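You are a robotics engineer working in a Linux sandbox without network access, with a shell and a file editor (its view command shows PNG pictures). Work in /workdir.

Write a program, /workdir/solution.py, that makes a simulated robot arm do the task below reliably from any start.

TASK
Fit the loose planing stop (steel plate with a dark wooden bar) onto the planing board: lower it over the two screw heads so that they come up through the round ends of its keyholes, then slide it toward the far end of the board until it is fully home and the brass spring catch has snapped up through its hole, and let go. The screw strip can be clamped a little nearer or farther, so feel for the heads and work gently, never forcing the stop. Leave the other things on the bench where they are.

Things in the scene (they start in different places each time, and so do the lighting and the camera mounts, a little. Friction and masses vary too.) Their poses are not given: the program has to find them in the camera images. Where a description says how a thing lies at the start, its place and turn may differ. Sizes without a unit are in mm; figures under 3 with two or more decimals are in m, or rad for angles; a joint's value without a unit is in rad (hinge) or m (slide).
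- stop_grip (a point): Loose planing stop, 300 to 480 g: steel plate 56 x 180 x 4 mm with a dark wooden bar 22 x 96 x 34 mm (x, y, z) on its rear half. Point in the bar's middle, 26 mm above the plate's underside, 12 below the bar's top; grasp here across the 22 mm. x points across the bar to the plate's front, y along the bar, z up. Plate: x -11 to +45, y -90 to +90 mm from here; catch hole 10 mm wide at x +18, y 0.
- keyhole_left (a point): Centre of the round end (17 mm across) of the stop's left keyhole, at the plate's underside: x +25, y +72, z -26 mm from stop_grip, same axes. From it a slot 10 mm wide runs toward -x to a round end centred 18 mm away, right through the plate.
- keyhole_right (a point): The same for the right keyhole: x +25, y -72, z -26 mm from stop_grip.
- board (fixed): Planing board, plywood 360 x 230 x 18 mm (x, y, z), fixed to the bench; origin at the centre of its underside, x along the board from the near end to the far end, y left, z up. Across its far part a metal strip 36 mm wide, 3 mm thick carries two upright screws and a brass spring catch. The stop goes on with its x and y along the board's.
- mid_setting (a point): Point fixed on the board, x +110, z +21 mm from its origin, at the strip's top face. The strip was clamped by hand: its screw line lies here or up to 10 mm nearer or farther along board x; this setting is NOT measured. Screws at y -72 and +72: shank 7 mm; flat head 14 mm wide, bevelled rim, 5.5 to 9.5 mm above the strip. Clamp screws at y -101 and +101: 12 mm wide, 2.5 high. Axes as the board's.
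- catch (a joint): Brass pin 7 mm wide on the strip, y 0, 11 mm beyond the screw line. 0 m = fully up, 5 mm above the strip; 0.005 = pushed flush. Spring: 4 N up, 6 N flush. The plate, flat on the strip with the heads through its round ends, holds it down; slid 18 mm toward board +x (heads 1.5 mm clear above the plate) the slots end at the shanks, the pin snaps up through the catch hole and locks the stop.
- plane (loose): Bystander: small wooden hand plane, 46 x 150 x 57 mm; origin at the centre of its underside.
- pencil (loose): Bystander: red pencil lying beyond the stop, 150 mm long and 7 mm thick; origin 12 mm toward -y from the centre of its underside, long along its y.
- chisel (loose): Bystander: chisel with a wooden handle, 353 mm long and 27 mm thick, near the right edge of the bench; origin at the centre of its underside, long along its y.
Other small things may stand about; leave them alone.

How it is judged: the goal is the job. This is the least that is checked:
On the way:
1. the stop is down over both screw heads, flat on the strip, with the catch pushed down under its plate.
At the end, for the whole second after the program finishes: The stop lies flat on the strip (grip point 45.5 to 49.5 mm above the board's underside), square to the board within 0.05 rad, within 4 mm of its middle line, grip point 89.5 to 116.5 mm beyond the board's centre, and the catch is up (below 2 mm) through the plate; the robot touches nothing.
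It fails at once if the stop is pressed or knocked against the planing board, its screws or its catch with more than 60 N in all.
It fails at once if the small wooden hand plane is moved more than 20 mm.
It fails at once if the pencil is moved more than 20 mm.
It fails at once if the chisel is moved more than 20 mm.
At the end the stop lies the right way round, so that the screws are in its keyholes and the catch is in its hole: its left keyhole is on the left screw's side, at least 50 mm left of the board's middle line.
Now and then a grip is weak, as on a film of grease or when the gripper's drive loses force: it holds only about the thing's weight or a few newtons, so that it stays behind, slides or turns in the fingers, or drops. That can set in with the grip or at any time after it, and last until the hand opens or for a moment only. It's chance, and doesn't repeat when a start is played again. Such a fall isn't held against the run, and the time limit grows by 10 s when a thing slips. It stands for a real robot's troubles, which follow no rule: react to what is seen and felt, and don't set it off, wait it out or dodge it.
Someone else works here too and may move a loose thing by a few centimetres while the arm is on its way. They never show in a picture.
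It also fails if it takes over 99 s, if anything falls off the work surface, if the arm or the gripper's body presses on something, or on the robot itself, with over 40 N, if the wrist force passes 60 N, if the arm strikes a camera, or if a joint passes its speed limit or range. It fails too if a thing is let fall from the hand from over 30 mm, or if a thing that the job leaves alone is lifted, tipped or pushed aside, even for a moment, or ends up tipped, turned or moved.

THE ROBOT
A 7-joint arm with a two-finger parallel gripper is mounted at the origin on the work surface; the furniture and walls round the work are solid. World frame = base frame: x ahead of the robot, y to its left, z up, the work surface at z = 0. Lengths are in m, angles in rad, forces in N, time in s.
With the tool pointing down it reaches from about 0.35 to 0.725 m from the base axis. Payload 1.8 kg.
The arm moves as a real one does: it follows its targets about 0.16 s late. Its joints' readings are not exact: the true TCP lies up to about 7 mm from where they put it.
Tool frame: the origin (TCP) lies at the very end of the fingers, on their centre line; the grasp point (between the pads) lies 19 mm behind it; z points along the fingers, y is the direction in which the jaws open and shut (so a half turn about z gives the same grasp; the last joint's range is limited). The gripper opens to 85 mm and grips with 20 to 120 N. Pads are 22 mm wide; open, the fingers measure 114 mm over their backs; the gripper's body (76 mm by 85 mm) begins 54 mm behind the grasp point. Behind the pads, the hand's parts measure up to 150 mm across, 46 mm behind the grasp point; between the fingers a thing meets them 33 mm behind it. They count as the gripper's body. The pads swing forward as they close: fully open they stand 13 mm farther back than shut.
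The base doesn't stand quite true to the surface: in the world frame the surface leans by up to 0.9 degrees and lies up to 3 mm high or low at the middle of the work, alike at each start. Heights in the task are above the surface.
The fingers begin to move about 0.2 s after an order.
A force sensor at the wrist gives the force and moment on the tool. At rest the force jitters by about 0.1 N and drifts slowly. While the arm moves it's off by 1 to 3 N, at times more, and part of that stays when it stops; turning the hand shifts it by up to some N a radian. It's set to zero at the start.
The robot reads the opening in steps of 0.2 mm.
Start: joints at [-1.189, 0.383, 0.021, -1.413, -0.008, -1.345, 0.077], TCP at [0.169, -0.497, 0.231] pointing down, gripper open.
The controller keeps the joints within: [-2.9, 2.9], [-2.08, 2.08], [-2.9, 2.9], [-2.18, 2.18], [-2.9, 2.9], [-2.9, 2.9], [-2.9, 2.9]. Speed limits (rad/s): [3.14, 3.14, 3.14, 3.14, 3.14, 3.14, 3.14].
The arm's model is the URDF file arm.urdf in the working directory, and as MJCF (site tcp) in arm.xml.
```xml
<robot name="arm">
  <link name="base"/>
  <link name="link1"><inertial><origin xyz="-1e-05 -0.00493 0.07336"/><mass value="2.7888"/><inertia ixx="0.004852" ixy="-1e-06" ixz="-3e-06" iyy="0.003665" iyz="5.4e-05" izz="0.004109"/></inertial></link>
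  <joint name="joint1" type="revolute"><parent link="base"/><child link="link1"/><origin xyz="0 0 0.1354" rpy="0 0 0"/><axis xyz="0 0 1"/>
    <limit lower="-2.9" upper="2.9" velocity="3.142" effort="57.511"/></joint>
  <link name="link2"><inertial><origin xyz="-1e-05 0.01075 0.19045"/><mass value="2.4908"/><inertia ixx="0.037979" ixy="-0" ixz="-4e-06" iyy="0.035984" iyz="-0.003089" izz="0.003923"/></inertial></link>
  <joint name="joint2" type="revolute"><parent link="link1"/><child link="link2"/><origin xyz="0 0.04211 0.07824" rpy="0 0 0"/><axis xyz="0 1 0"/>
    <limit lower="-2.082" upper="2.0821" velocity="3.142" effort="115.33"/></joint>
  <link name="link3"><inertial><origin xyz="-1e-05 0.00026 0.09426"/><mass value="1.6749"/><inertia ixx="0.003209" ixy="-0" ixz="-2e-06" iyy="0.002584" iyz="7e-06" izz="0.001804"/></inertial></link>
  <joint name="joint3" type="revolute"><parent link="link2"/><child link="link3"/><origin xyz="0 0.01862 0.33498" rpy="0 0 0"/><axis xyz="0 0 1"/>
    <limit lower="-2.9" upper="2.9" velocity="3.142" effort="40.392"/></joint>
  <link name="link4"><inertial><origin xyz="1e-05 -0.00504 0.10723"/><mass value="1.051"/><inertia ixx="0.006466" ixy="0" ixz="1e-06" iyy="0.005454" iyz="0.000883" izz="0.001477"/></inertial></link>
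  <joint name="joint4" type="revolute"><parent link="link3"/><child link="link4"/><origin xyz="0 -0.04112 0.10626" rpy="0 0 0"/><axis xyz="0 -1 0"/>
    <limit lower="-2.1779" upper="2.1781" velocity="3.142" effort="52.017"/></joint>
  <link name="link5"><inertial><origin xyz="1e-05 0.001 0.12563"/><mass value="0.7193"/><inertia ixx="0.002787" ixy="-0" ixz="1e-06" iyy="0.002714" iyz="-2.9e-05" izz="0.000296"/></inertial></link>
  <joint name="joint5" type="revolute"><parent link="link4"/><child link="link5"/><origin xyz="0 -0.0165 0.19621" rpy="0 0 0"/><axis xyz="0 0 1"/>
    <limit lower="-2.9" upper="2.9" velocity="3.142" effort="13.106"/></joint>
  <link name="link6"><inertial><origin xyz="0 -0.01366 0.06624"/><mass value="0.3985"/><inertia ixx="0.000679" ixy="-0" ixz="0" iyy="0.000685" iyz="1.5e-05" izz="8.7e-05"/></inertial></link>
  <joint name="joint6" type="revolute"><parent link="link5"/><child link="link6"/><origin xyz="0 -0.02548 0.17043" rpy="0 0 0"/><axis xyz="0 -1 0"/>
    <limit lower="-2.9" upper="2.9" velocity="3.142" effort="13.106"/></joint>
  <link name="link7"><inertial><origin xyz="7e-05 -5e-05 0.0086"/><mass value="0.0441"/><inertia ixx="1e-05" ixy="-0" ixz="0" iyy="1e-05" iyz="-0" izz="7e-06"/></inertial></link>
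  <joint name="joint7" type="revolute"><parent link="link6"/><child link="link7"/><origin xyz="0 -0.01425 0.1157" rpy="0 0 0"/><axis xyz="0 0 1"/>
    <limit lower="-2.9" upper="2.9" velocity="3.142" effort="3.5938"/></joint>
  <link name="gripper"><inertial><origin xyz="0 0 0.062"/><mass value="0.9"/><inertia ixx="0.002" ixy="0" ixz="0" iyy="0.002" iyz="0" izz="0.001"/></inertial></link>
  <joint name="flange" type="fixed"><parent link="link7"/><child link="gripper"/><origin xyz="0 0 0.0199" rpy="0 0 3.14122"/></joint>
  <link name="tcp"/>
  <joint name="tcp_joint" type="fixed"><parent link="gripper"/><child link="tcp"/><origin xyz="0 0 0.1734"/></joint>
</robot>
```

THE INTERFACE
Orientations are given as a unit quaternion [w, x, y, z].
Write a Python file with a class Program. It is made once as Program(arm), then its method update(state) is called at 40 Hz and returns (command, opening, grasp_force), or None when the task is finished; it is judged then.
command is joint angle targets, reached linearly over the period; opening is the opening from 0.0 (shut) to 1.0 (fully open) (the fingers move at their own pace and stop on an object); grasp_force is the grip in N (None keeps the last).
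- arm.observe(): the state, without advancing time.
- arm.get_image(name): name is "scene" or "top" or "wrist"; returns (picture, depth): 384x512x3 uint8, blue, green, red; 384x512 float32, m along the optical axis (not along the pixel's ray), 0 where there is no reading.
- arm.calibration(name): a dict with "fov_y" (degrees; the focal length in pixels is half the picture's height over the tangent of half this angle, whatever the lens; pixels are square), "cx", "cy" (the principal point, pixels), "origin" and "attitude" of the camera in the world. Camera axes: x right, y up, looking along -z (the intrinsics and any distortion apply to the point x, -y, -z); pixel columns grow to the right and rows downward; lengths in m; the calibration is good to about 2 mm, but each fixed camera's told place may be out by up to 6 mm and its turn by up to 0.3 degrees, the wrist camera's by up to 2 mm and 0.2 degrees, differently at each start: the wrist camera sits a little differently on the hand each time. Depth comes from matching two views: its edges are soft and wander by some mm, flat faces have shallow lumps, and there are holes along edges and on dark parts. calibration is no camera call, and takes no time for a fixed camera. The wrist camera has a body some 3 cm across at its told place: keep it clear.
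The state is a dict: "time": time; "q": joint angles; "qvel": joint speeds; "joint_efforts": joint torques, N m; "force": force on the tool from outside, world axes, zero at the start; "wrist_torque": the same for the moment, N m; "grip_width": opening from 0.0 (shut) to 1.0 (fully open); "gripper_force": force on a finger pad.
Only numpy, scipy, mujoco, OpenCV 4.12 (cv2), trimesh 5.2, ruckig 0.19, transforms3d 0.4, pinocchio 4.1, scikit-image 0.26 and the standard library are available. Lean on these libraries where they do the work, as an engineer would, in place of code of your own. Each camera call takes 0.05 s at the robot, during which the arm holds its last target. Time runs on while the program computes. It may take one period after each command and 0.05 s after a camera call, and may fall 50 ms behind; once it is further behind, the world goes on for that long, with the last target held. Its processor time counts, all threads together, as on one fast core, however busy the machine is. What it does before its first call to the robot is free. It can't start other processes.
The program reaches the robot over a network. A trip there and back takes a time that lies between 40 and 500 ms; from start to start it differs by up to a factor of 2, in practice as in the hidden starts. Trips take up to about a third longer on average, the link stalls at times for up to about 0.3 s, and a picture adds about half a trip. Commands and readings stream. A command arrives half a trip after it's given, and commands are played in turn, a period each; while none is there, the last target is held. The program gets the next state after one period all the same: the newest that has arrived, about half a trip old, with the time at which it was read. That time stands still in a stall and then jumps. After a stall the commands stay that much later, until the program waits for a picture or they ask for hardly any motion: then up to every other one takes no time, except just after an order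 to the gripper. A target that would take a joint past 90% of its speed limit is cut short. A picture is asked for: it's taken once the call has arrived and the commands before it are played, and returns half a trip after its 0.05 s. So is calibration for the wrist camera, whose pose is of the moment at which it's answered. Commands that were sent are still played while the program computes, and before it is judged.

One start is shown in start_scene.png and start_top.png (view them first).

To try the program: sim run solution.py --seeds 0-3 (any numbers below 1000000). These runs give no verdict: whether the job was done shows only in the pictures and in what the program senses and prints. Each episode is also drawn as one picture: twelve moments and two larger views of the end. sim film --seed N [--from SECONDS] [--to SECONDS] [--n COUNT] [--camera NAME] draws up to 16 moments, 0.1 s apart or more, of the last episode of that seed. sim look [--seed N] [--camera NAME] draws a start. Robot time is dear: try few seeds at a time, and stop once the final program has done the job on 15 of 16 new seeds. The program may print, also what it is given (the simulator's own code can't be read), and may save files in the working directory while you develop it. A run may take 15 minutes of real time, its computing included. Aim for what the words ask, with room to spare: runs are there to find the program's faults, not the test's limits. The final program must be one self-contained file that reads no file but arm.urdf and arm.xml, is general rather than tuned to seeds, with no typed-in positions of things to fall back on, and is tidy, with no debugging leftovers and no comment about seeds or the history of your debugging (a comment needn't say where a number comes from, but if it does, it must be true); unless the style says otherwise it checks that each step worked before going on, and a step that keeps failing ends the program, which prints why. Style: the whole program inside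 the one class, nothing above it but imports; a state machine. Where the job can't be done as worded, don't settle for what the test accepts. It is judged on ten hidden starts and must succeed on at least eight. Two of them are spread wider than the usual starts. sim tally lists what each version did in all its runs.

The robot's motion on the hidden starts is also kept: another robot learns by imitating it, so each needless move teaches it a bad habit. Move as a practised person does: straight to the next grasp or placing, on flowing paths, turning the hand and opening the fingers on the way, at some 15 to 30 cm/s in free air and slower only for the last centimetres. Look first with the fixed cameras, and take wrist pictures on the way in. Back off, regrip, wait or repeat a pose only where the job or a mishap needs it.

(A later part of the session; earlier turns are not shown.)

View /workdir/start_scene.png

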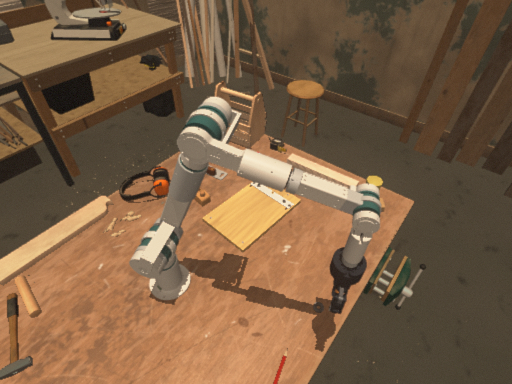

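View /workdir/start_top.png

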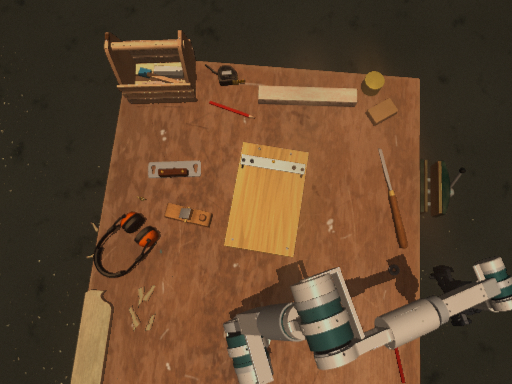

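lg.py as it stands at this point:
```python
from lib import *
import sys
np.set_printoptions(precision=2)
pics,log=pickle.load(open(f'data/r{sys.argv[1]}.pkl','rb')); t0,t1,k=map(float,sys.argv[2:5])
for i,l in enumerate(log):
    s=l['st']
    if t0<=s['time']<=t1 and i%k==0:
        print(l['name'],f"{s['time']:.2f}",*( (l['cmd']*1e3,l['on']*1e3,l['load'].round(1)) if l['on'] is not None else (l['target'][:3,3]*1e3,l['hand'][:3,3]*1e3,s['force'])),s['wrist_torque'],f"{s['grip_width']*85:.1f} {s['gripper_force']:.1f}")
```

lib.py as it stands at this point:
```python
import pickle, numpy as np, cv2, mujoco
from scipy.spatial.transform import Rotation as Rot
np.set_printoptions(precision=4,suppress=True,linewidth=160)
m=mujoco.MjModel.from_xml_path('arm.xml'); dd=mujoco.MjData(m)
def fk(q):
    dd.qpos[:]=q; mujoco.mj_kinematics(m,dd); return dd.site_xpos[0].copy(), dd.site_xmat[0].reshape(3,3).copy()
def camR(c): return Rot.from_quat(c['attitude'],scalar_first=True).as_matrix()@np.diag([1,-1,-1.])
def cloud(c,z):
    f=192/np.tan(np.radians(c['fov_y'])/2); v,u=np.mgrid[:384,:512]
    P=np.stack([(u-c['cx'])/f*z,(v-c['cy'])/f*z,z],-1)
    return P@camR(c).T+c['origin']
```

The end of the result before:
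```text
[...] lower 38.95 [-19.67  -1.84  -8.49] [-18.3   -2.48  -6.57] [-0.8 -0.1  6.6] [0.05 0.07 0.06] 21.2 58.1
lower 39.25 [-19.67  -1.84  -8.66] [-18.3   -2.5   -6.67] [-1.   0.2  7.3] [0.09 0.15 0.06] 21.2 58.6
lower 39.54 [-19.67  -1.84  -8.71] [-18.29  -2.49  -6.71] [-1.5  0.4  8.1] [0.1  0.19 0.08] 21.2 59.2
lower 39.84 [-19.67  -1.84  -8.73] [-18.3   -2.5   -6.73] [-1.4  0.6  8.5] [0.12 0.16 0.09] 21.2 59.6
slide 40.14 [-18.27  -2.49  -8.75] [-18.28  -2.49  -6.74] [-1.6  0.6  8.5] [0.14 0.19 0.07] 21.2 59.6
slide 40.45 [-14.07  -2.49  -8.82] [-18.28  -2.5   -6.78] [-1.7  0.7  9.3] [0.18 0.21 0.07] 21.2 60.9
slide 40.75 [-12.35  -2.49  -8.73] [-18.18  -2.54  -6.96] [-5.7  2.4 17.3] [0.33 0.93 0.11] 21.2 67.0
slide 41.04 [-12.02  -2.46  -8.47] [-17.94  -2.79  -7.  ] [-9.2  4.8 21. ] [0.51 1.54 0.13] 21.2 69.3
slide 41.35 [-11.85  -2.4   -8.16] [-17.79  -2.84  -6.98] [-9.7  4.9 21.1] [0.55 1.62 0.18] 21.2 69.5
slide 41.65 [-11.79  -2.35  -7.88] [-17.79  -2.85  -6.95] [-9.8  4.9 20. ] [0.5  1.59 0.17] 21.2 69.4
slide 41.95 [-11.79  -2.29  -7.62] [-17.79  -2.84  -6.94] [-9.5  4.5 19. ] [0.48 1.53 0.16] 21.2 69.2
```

```bash
cd /workdir; python lg.py 542_-206 14.2 14.9 1; cat > c.py <<'E'
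from lib import *
def grav(q):
    dd.qpos[:]=q; dd.qvel[:]=0; mujoco.mj_forward(m,dd); return dd.qfrc_bias.copy()
def jac(q):
    fk(q); mujoco.mj_comPos(m,dd); J=np.zeros((6,7)); mujoco.mj_jacSite(m,dd,J[:3],J[3:],0); return J
pics,log=pickle.load(open('data/r575_-107.pkl','rb'))
for i,l in enumerate(log):
    s=l['st']
    if i%16==0 and (16<s['time']<26 or 29<s['time']<34 or 39<s['time']<45):
        e=log[i-10]['q']-s['q']; J=jac(s['q']); 
        print(l['name'][:3],f"{s['time']:.1f}",(e*1e3).round(1),(s['joint_efforts']-grav(s['q'])).round(2),(-J[:3].T@s['force']).round(2))
print(log[900]['q']); print(jac(log[900]['q']))
E
python c.py
```

```text
slide 14.22 [-22.2    0.04  -2.29] [-24.35  -0.05  -0.49] [-2.8  0.8 13.3] [0.13 0.16 0.  ] 21.2 46.1
slide 14.25 [-21.85   0.04  -2.28] [-24.29  -0.06  -0.51] [-2.8  0.8 13.5] [ 0.12  0.16 -0.  ] 21.2 46.0
slide 14.27 [-21.5    0.04  -2.28] [-24.28  -0.08  -0.52] [-2.8  0.6 13.7] [0.15 0.17 0.  ] 21.2 46.1
slide 14.29 [-21.15   0.04  -2.27] [-24.25  -0.08  -0.51] [-2.8  0.7 13.9] [ 0.14  0.19 -0.  ] 21.2 46.1
slide 14.32 [-20.8    0.04  -2.26] [-24.24  -0.08  -0.54] [-2.8  0.8 13.8] [0.14 0.19 0.01] 21.2 46.1
slide 14.35 [-20.45   0.04  -2.25] [-24.24  -0.08  -0.55] [-2.9  0.8 13.9] [0.13 0.23 0.01] 21.2 46.2
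slide 14.38 [-20.1    0.04  -2.25] [-24.24  -0.09  -0.56] [-2.9  0.8 14. ] [ 0.15  0.24 -0.  ] 21.2 46.2
slide 14.39 [-19.75   0.04  -2.24] [-24.23  -0.09  -0.57] [-3.   0.8 14.2] [ 0.15  0.23 -0.  ] 21.2 46.2
slide 14.42 [-19.43   0.04  -2.23] [-24.16  -0.11  -0.68] [-3.   0.8 14.4] [ 0.12  0.18 -0.01] 21.2 46.4
slide 14.44 [-19.18   0.04  -2.22] [-24.16  -0.15  -0.87] [-2.9  0.8 14.3] [0.1  0.14 0.01] 21.2 46.7
slide 14.47 [-18.97   0.04  -2.21] [-24.16  -0.17  -1.06] [-2.7  0.8 14.4] [ 0.1   0.13 -0.  ] 21.2 47.0
slide 14.49 [-18.81   0.04  -2.2 ] [-24.15  -0.18  -1.26] [-2.5  0.8 14.5] [0.07 0.09 0.01] 21.2 47.4
slide 14.52 [-18.68   0.04  -2.19] [-24.15  -0.21  -1.47] [-2.4  0.8 14.5] [0.07 0.11 0.  ] 21.2 47.8
slide 14.54 [-18.57   0.04  -2.19] [-24.14  -0.21  -1.63] [-2.5  0.7 14.6] [ 0.08  0.2  -0.01] 21.2 48.0
slide 14.57 [-18.48   0.04  -2.18] [-24.11  -0.22  -1.8 ] [-2.7  0.6 14.6] [ 0.12  0.23 -0.  ] 21.2 48.3
slide 14.59 [-18.39   0.04  -2.17] [-24.04  -0.23  -1.87] [-2.9  0.6 14.5] [0.12 0.25 0.  ] 21.2 48.4
slide 14.62 [-18.26   0.04  -2.16] [-23.76  -0.28  -1.94] [-3.1  0.5 14.5] [0.12 0.25 0.  ] 21.2 48.7
slide 14.65 [-18.09   0.04  -2.15] [-23.42  -0.31  -1.94] [-3.2  0.4 14.4] [0.1  0.26 0.  ] 21.2 48.5
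slide 14.67 [-17.91   0.04  -2.14] [-23.19  -0.32  -1.95] [-3.2  0.4 14.4] [ 0.12  0.24 -0.  ] 21.2 48.6
slide 14.70 [-17.67   0.04  -2.13] [-22.72  -0.38  -1.97] [-3.   0.4 14.4] [ 0.1   0.24 -0.  ] 21.2 48.6
slide 14.72 [-17.42   0.04  -2.13] [-22.41  -0.39  -1.96] [-3.   0.4 14.4] [0.11 0.26 0.02] 21.2 48.5
slide 14.73 [-17.2    0.04  -2.12] [-22.3   -0.39  -1.95] [-2.9  0.4 14.4] [ 0.11  0.26 -0.01] 21.2 48.6
slide 14.77 [-16.94   0.04  -2.11] [-21.9   -0.43  -1.96] [-2.9  0.5 14.3] [0.11 0.25 0.  ] 21.2 48.6
slide 14.79 [-16.68   0.04  -2.1 ] [-21.64  -0.44  -1.97] [-2.9  0.5 14.3] [ 0.11  0.27 -0.  ] 21.2 48.7
slide 14.82 [-16.42   0.04  -2.09] [-21.39  -0.46  -1.95] [-3.   0.5 14.4] [0.1  0.25 0.01] 21.2 48.6
slide 14.83 [-16.19   0.04  -2.08] [-21.25  -0.47  -1.96] [-3.   0.5 14.3] [0.09 0.26 0.  ] 21.2 48.6
slide 14.87 [-15.95   0.04  -2.08] [-20.99  -0.49  -1.96] [-3.1  0.4 14.2] [0.11 0.26 0.01] 21.2 48.6
slide 14.90 [-15.71   0.04  -2.07] [-20.78  -0.48  -1.95] [-3.1  0.4 14.1] [0.1  0.27 0.  ] 21.2 48.6
ali 16.2 [ -0.7  38.7   5.9  68.   -8.8 -33.   13.7] [-1.24  3.48  1.07  4.35 -0.49 -0.27  0.06] [-1.93 -3.34 -1.95  4.03 -1.29  1.48  0.  ]
ali 16.6 [ 0.8 21.9 -1.1  5.5  0.1  9.7  1.2] [-1.12  2.29  0.64  2.33 -0.45  0.03  0.08] [-2.06 -2.56 -2.17  1.97 -1.14  0.39  0.  ]
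low 17.0 [ 1.6  0.5 -2.3 -0.  -0.1  1.5 -0.2] [ 1.27  3.09 -1.48  4.17 -0.31  0.45  0.02] [-2.17 -3.24 -2.2   3.37 -1.3   1.15 -0.  ]
low 17.4 [ 1.5  2.5 -2.2 -2.1  2.1  3.8 -1.8] [ 1.36  3.19 -1.28  2.97  0.14  0.57 -0.16] [-2.03 -3.43 -2.08  3.51 -1.25  1.19  0.  ]
low 17.8 [ 1.   1.8 -1.6 -3.   1.5  2.6 -1. ] [ 1.38  3.24 -1.25  0.02  0.31  0.46 -0.15] [-2.22 -3.14 -2.25  3.31 -1.31  1.16 -0.  ]
low 18.2 [-0.3  1.3 -1.5 -1.2  0.3  1.9 -0.8] [ 1.3   3.08 -1.45 -1.09  0.27  0.58 -0.1 ] [-2.26 -3.31 -2.31  3.44 -1.33  1.19 -0.  ]
low 18.6 [ 0.1  2.4 -1.  -1.3  0.2  3.4 -0.6] [ 1.22  4.37 -1.29 -1.58  0.26  0.78 -0.05] [-2.38 -1.98 -2.26  3.07 -1.33  1.43 -0.  ]
low 19.0 [-0.4  1.7 -0.8 -0.9  0.8  1.8 -0.3] [ 0.71  5.39 -1.11 -1.91  0.32  0.89 -0.16] [-2.09 -0.71 -1.82  2.61 -1.14  1.58  0.  ]
low 19.4 [-0.1  2.  -0.8 -1.4  0.9  2.1  4.6] [ 0.52  5.93 -1.05 -2.61  0.3   0.5   0.12] [-2.13 -0.23 -1.9   1.77 -1.07  1.16 -0.  ]
sli 19.8 [-0.   2.4 -0.5 -1.8  0.6  1.5  1.7] [ 0.61  9.16 -1.06 -3.81  0.36  0.91  0.17] [-2.41  3.38 -1.68  0.72 -1.04  1.76  0.  ]
sli 20.2 [ 1.3  8.7  1.4 10.8  1.2 -4.   4.3] [ 0.81 12.04 -0.53 -0.33  0.15  0.29  0.14] [-2.67  6.65 -1.5  -0.37 -1.01  2.2   0.  ]
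sli 20.6 [ 1.7  6.6  2.4  8.1  3.2 -0.3  3. ] [ 1.33 12.25  0.1   0.52  0.06  0.88  0.07] [-1.89  6.86 -0.59  0.25 -0.7   2.73 -0.  ]
sli 21.0 [2.3 6.1 2.7 8.  1.8 2.8 1.3] [ 1.34 12.73  0.36  1.6   0.07  1.4   0.07] [-2.11  7.05 -0.58  1.55 -0.89  3.75  0.  ]
sli 21.4 [2.4 5.3 2.9 7.6 2.2 4.7 1.2] [ 1.38 12.59  0.41  2.18  0.23  1.6   0.15] [-2.05  6.89 -0.47  2.11 -0.91  4.11 -0.  ]
sli 21.8 [2.4 4.5 2.8 7.4 2.5 5.1 1. ] [ 1.29 12.15  0.33  2.46  0.46  1.62  0.11] [-1.93  6.52 -0.4   2.28 -0.88  4.1   0.  ]
sli 22.2 [2.7 3.9 2.6 7.5 2.5 4.7 1. ] [ 1.31 11.43  0.29  2.67  0.44  1.51  0.01] [-2.06  5.71 -0.65  2.45 -0.97  3.91  0.  ]
sli 22.6 [2.8 3.5 2.5 7.6 2.6 4.2 0.8] [ 1.35 10.94  0.14  2.75  0.49  1.43 -0.01] [-2.06  5.18 -0.74  2.45 -0.98  3.71 -0.  ]
sli 23.0 [3.  3.1 2.3 7.8 2.5 3.8 0.5] [ 1.35 10.36  0.03  2.85  0.4   1.29 -0.03] [-2.09  4.61 -0.86  2.5  -1.01  3.54 -0.  ]
sli 23.4 [3.1 2.8 2.2 7.9 2.5 3.4 0.5] [ 1.37 10.06 -0.    2.99  0.37  1.17 -0.08] [-2.09  4.14 -0.94  2.58 -1.02  3.41  0.  ]
sli 23.8 [3.2 2.6 2.1 8.  2.5 3.2 0.5] [ 1.35  9.77 -0.01  3.16  0.44  1.08 -0.09] [-2.08  3.74 -1.    2.62 -1.03  3.29  0.  ]
sli 24.2 [3.3 2.4 2.  8.1 2.5 2.9 0.5] [ 1.38  9.44 -0.19  3.13  0.5   1.1  -0.11] [-2.06  3.34 -1.03  2.73 -1.04  3.22  0.  ]
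sli 24.6 [3.4 2.2 1.9 8.1 2.4 2.7 0.5] [ 1.37  9.34 -0.14  3.23  0.46  0.92 -0.1 ] [-2.09  3.19 -1.11  2.6  -1.05  3.07  0.  ]
sli 25.0 [3.4 2.1 1.9 8.2 2.5 2.5 0.4] [ 1.43  9.16 -0.15  3.21  0.47  0.98 -0.14] [-2.07  2.9  -1.13  2.64 -1.04  2.98 -0.  ]
sli 25.4 [3.5 1.9 1.8 8.3 2.4 2.4 0.5] [ 1.36  8.99 -0.15  3.26  0.35  0.87 -0.07] [-2.11  2.59 -1.19  2.93 -1.09  3.08  0.  ]
sli 25.8 [3.5 1.8 1.8 8.3 2.4 2.3 0.4] [ 1.36  8.82 -0.25  3.34  0.41  0.88 -0.18] [-2.15  2.54 -1.26  2.78 -1.1   2.95 -0.  ]
sli 29.0 [3.8 1.5 1.5 8.5 2.4 1.8 0.4] [ 1.33  8.34 -0.34  3.52  0.43  0.79 -0.18] [-2.15  2.14 -1.34  2.78 -1.11  2.81 -0.  ]
sli 29.4 [3.8 1.5 1.5 8.5 2.5 1.8 0.4] [ 1.38  8.31 -0.38  3.52  0.43  0.73 -0.11] [-2.14  2.06 -1.32  2.87 -1.11  2.83  0.  ]
rel 29.8 [3.8 1.4 1.5 8.6 2.5 1.7 0.4] [ 1.38  8.25 -0.41  3.52  0.51  0.71 -0.08] [-2.11  2.1  -1.29  2.85 -1.09  2.83  0.  ]
rel 30.2 [ 1.8 -1.2 -1.4  0.3  0.2 -3.9 -1.8] [ 0.74  5.26 -0.95  1.59  0.26  0.19 -0.14] [-2.37 -0.68 -2.18  1.89 -1.2   1.1   0.  ]
rel 30.6 [  0.8 -11.3   0.4   6.4  -0.1 -16.9  -0.2] [ 1.3  -1.66 -0.84  1.69  0.25 -0.41 -0.14] [-2.32 -0.33 -2.09  1.7  -1.16  1.09  0.  ]
rel 31.0 [ -1.6 -28.5   3.2  26.   -1.4 -53.8   0.1] [ 0.43 -4.8   0.52  2.43 -0.31 -0.42 -0.08] [-1.78 -0.89 -1.59  1.98 -1.    1.09  0.  ]
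gra 31.9 [-0.1 -0.1  0.   0.1 -0.1 -0.   0.1] [-1.26 -5.2   1.09  2.69 -0.29 -0.36  0.  ] [-2.21 -0.36 -1.88  1.85 -1.22  1.22 -0.  ]
gra 32.2 [ -2.5  -2.5  -3.9 -43.6   8.4  48.5  -7.8] [-1.31 -4.37 -0.21 -3.41  0.18  0.37 -0.11] [-1.94  0.24 -1.61  1.31 -1.03  1.07 -0.  ]
gra 32.6 [-12.3  17.9   3.1 -51.4  19.3 100.6 -18.2] [-1.35  6.28  0.71 -2.69  0.36  0.48 -0.14] [-1.91 -0.74 -1.72  1.98 -0.97  1.14 -0.  ]
gra 33.0 [-0.5  4.2  0.3 -2.8  1.3  6.2 -0.6] [-1.27  5.16  1.12 -2.41  0.34  0.43 -0.08] [-2.17 -0.53 -1.95  2.14 -0.98  1.32  0.  ]
low 33.5 [-0.6  0.6 -0.3 -0.7  0.7 -0.  -1. ] [-1.35  5.98  0.78 -2.68  0.29  0.29 -0.03] [-2.31  1.19 -1.99  0.84 -0.94  1.    0.  ]
low 33.9 [-0.7  2.8 -0.3 -1.9  1.1  3.5 -1.6] [-1.36  8.47  1.   -3.87  0.34  0.64 -0.09] [-2.21  2.91 -1.64  0.6  -0.87  1.39 -0.  ]
low 39.0 [ 1.7  2.  -2.9 -2.1  3.2  0.9 -2.5] [-0.02  8.9  -0.64 -4.31  0.52  0.45 -0.13] [-2.08  3.37 -1.5   0.18 -0.77  1.23  0.  ]
low 39.5 [ 1.7  2.3 -2.9 -2.4  3.2  1.4 -2.5] [-0.02  9.48 -0.68 -4.48  0.51  0.6  -0.15] [-2.14  3.96 -1.46  0.21 -0.79  1.44 -0.  ]
low 39.8 [ 1.8  2.4 -2.7 -2.4  2.8  1.5 -2.2] [ 0.04  9.67 -0.6  -4.48  0.48  0.78 -0.14] [-2.29  4.23 -1.59  0.02 -0.84  1.41  0.  ]
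sli 40.2 [ 1.7  2.4 -2.7 -2.4  2.8  1.4 -2.1] [ 0.14  9.76 -0.59 -4.59  0.48  0.71 -0.13] [-2.21  4.29 -1.5   0.06 -0.81  1.45  0.  ]
sli 40.6 [ 2.4  8.9 -0.9 10.5  2.3 -2.6  0.5] [ 0.76 12.97  0.06 -0.46  0.04  0.31  0.11] [-2.14  7.93 -0.92 -0.61 -0.7   2.16 -0.  ]
sli 41.0 [-0.3  7.1  4.5  7.7  0.2  6.   4.1] [ 0.92 14.61  0.58  1.37 -0.31  1.81  0.07] [-2.44  9.88 -0.65  0.99 -0.87  3.93 -0.  ]
sli 41.4 [-0.5  6.   5.   6.9  0.5  7.2  4.1] [ 1.02 14.27  0.45  1.68 -0.28  1.93  0.2 ] [-2.41  9.54 -0.63  1.28 -0.88  4.02 -0.  ]
sli 41.8 [-0.4  5.4  5.1  7.   0.8  7.   4. ] [ 1.04 13.62  0.28  1.99 -0.16  1.74  0.14] [-2.33  8.69 -0.65  1.61 -0.87  3.97 -0.  ]
sli 42.2 [-0.3  4.8  5.   7.   1.2  6.6  3.8] [ 1.14 12.78  0.12  2.06 -0.15  1.7   0.07] [-2.22  8.05 -0.63  1.73 -0.85  3.84 -0.  ]
sli 42.6 [-0.4  4.3  5.1  7.   1.1  6.2  3.8] [ 1.18 12.14  0.22  2.15 -0.09  1.51  0.1 ] [-2.13  7.62 -0.61  1.73 -0.82  3.7   0.  ]
sli 43.0 [-0.3  3.9  5.   7.1  1.3  5.9  3.8] [ 1.19 11.6   0.29  2.12 -0.    1.47  0.14] [-2.07  7.23 -0.6   1.78 -0.8   3.61  0.  ]
sli 43.5 [-0.3  3.5  4.9  7.1  1.5  5.6  3.7] [ 1.22 11.07  0.28  2.2   0.09  1.43  0.13] [-2.14  6.77 -0.74  1.87 -0.84  3.52 -0.  ]
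sli 43.8 [-0.2  3.2  4.8  7.1  1.7  5.4  3.7] [ 1.4  10.57  0.28  2.23  0.1   1.38  0.11] [-2.18  6.52 -0.81  1.93 -0.86  3.48  0.  ]
sli 44.2 [-0.1  3.   4.8  7.1  1.8  5.2  3.6] [ 1.42 10.19  0.28  2.18  0.17  1.3   0.1 ] [-2.07  6.37 -0.74  1.83 -0.81  3.36 -0.  ]
sli 44.6 [0.1 2.8 4.4 7.1 1.9 5.1 3.6] [1.41 9.87 0.2  2.2  0.17 1.22 0.14] [-2.09  6.33 -0.77  1.81 -0.82  3.34 -0.  ]
[-0.1286  0.6756  0.001  -1.5149 -0.008  -0.9559 -1.9482]
[[ 0.1113 -0.176   0.148   0.5174  0.0081  0.3067  0.    ]
 [ 0.5636  0.0228  0.5437 -0.0667  0.2531 -0.038  -0.    ]
 [-0.     -0.5732 -0.0618  0.2972 -0.0338 -0.0015  0.    ]
 [ 0.      0.1282  0.6202 -0.1275  0.8074 -0.1228 -0.0055]
 [ 0.      0.9917 -0.0802 -0.9918 -0.1034 -0.9924 -0.0053]
 [ 1.      0.      0.7803 -0.0006 -0.5808  0.0059 -1.    ]]
```

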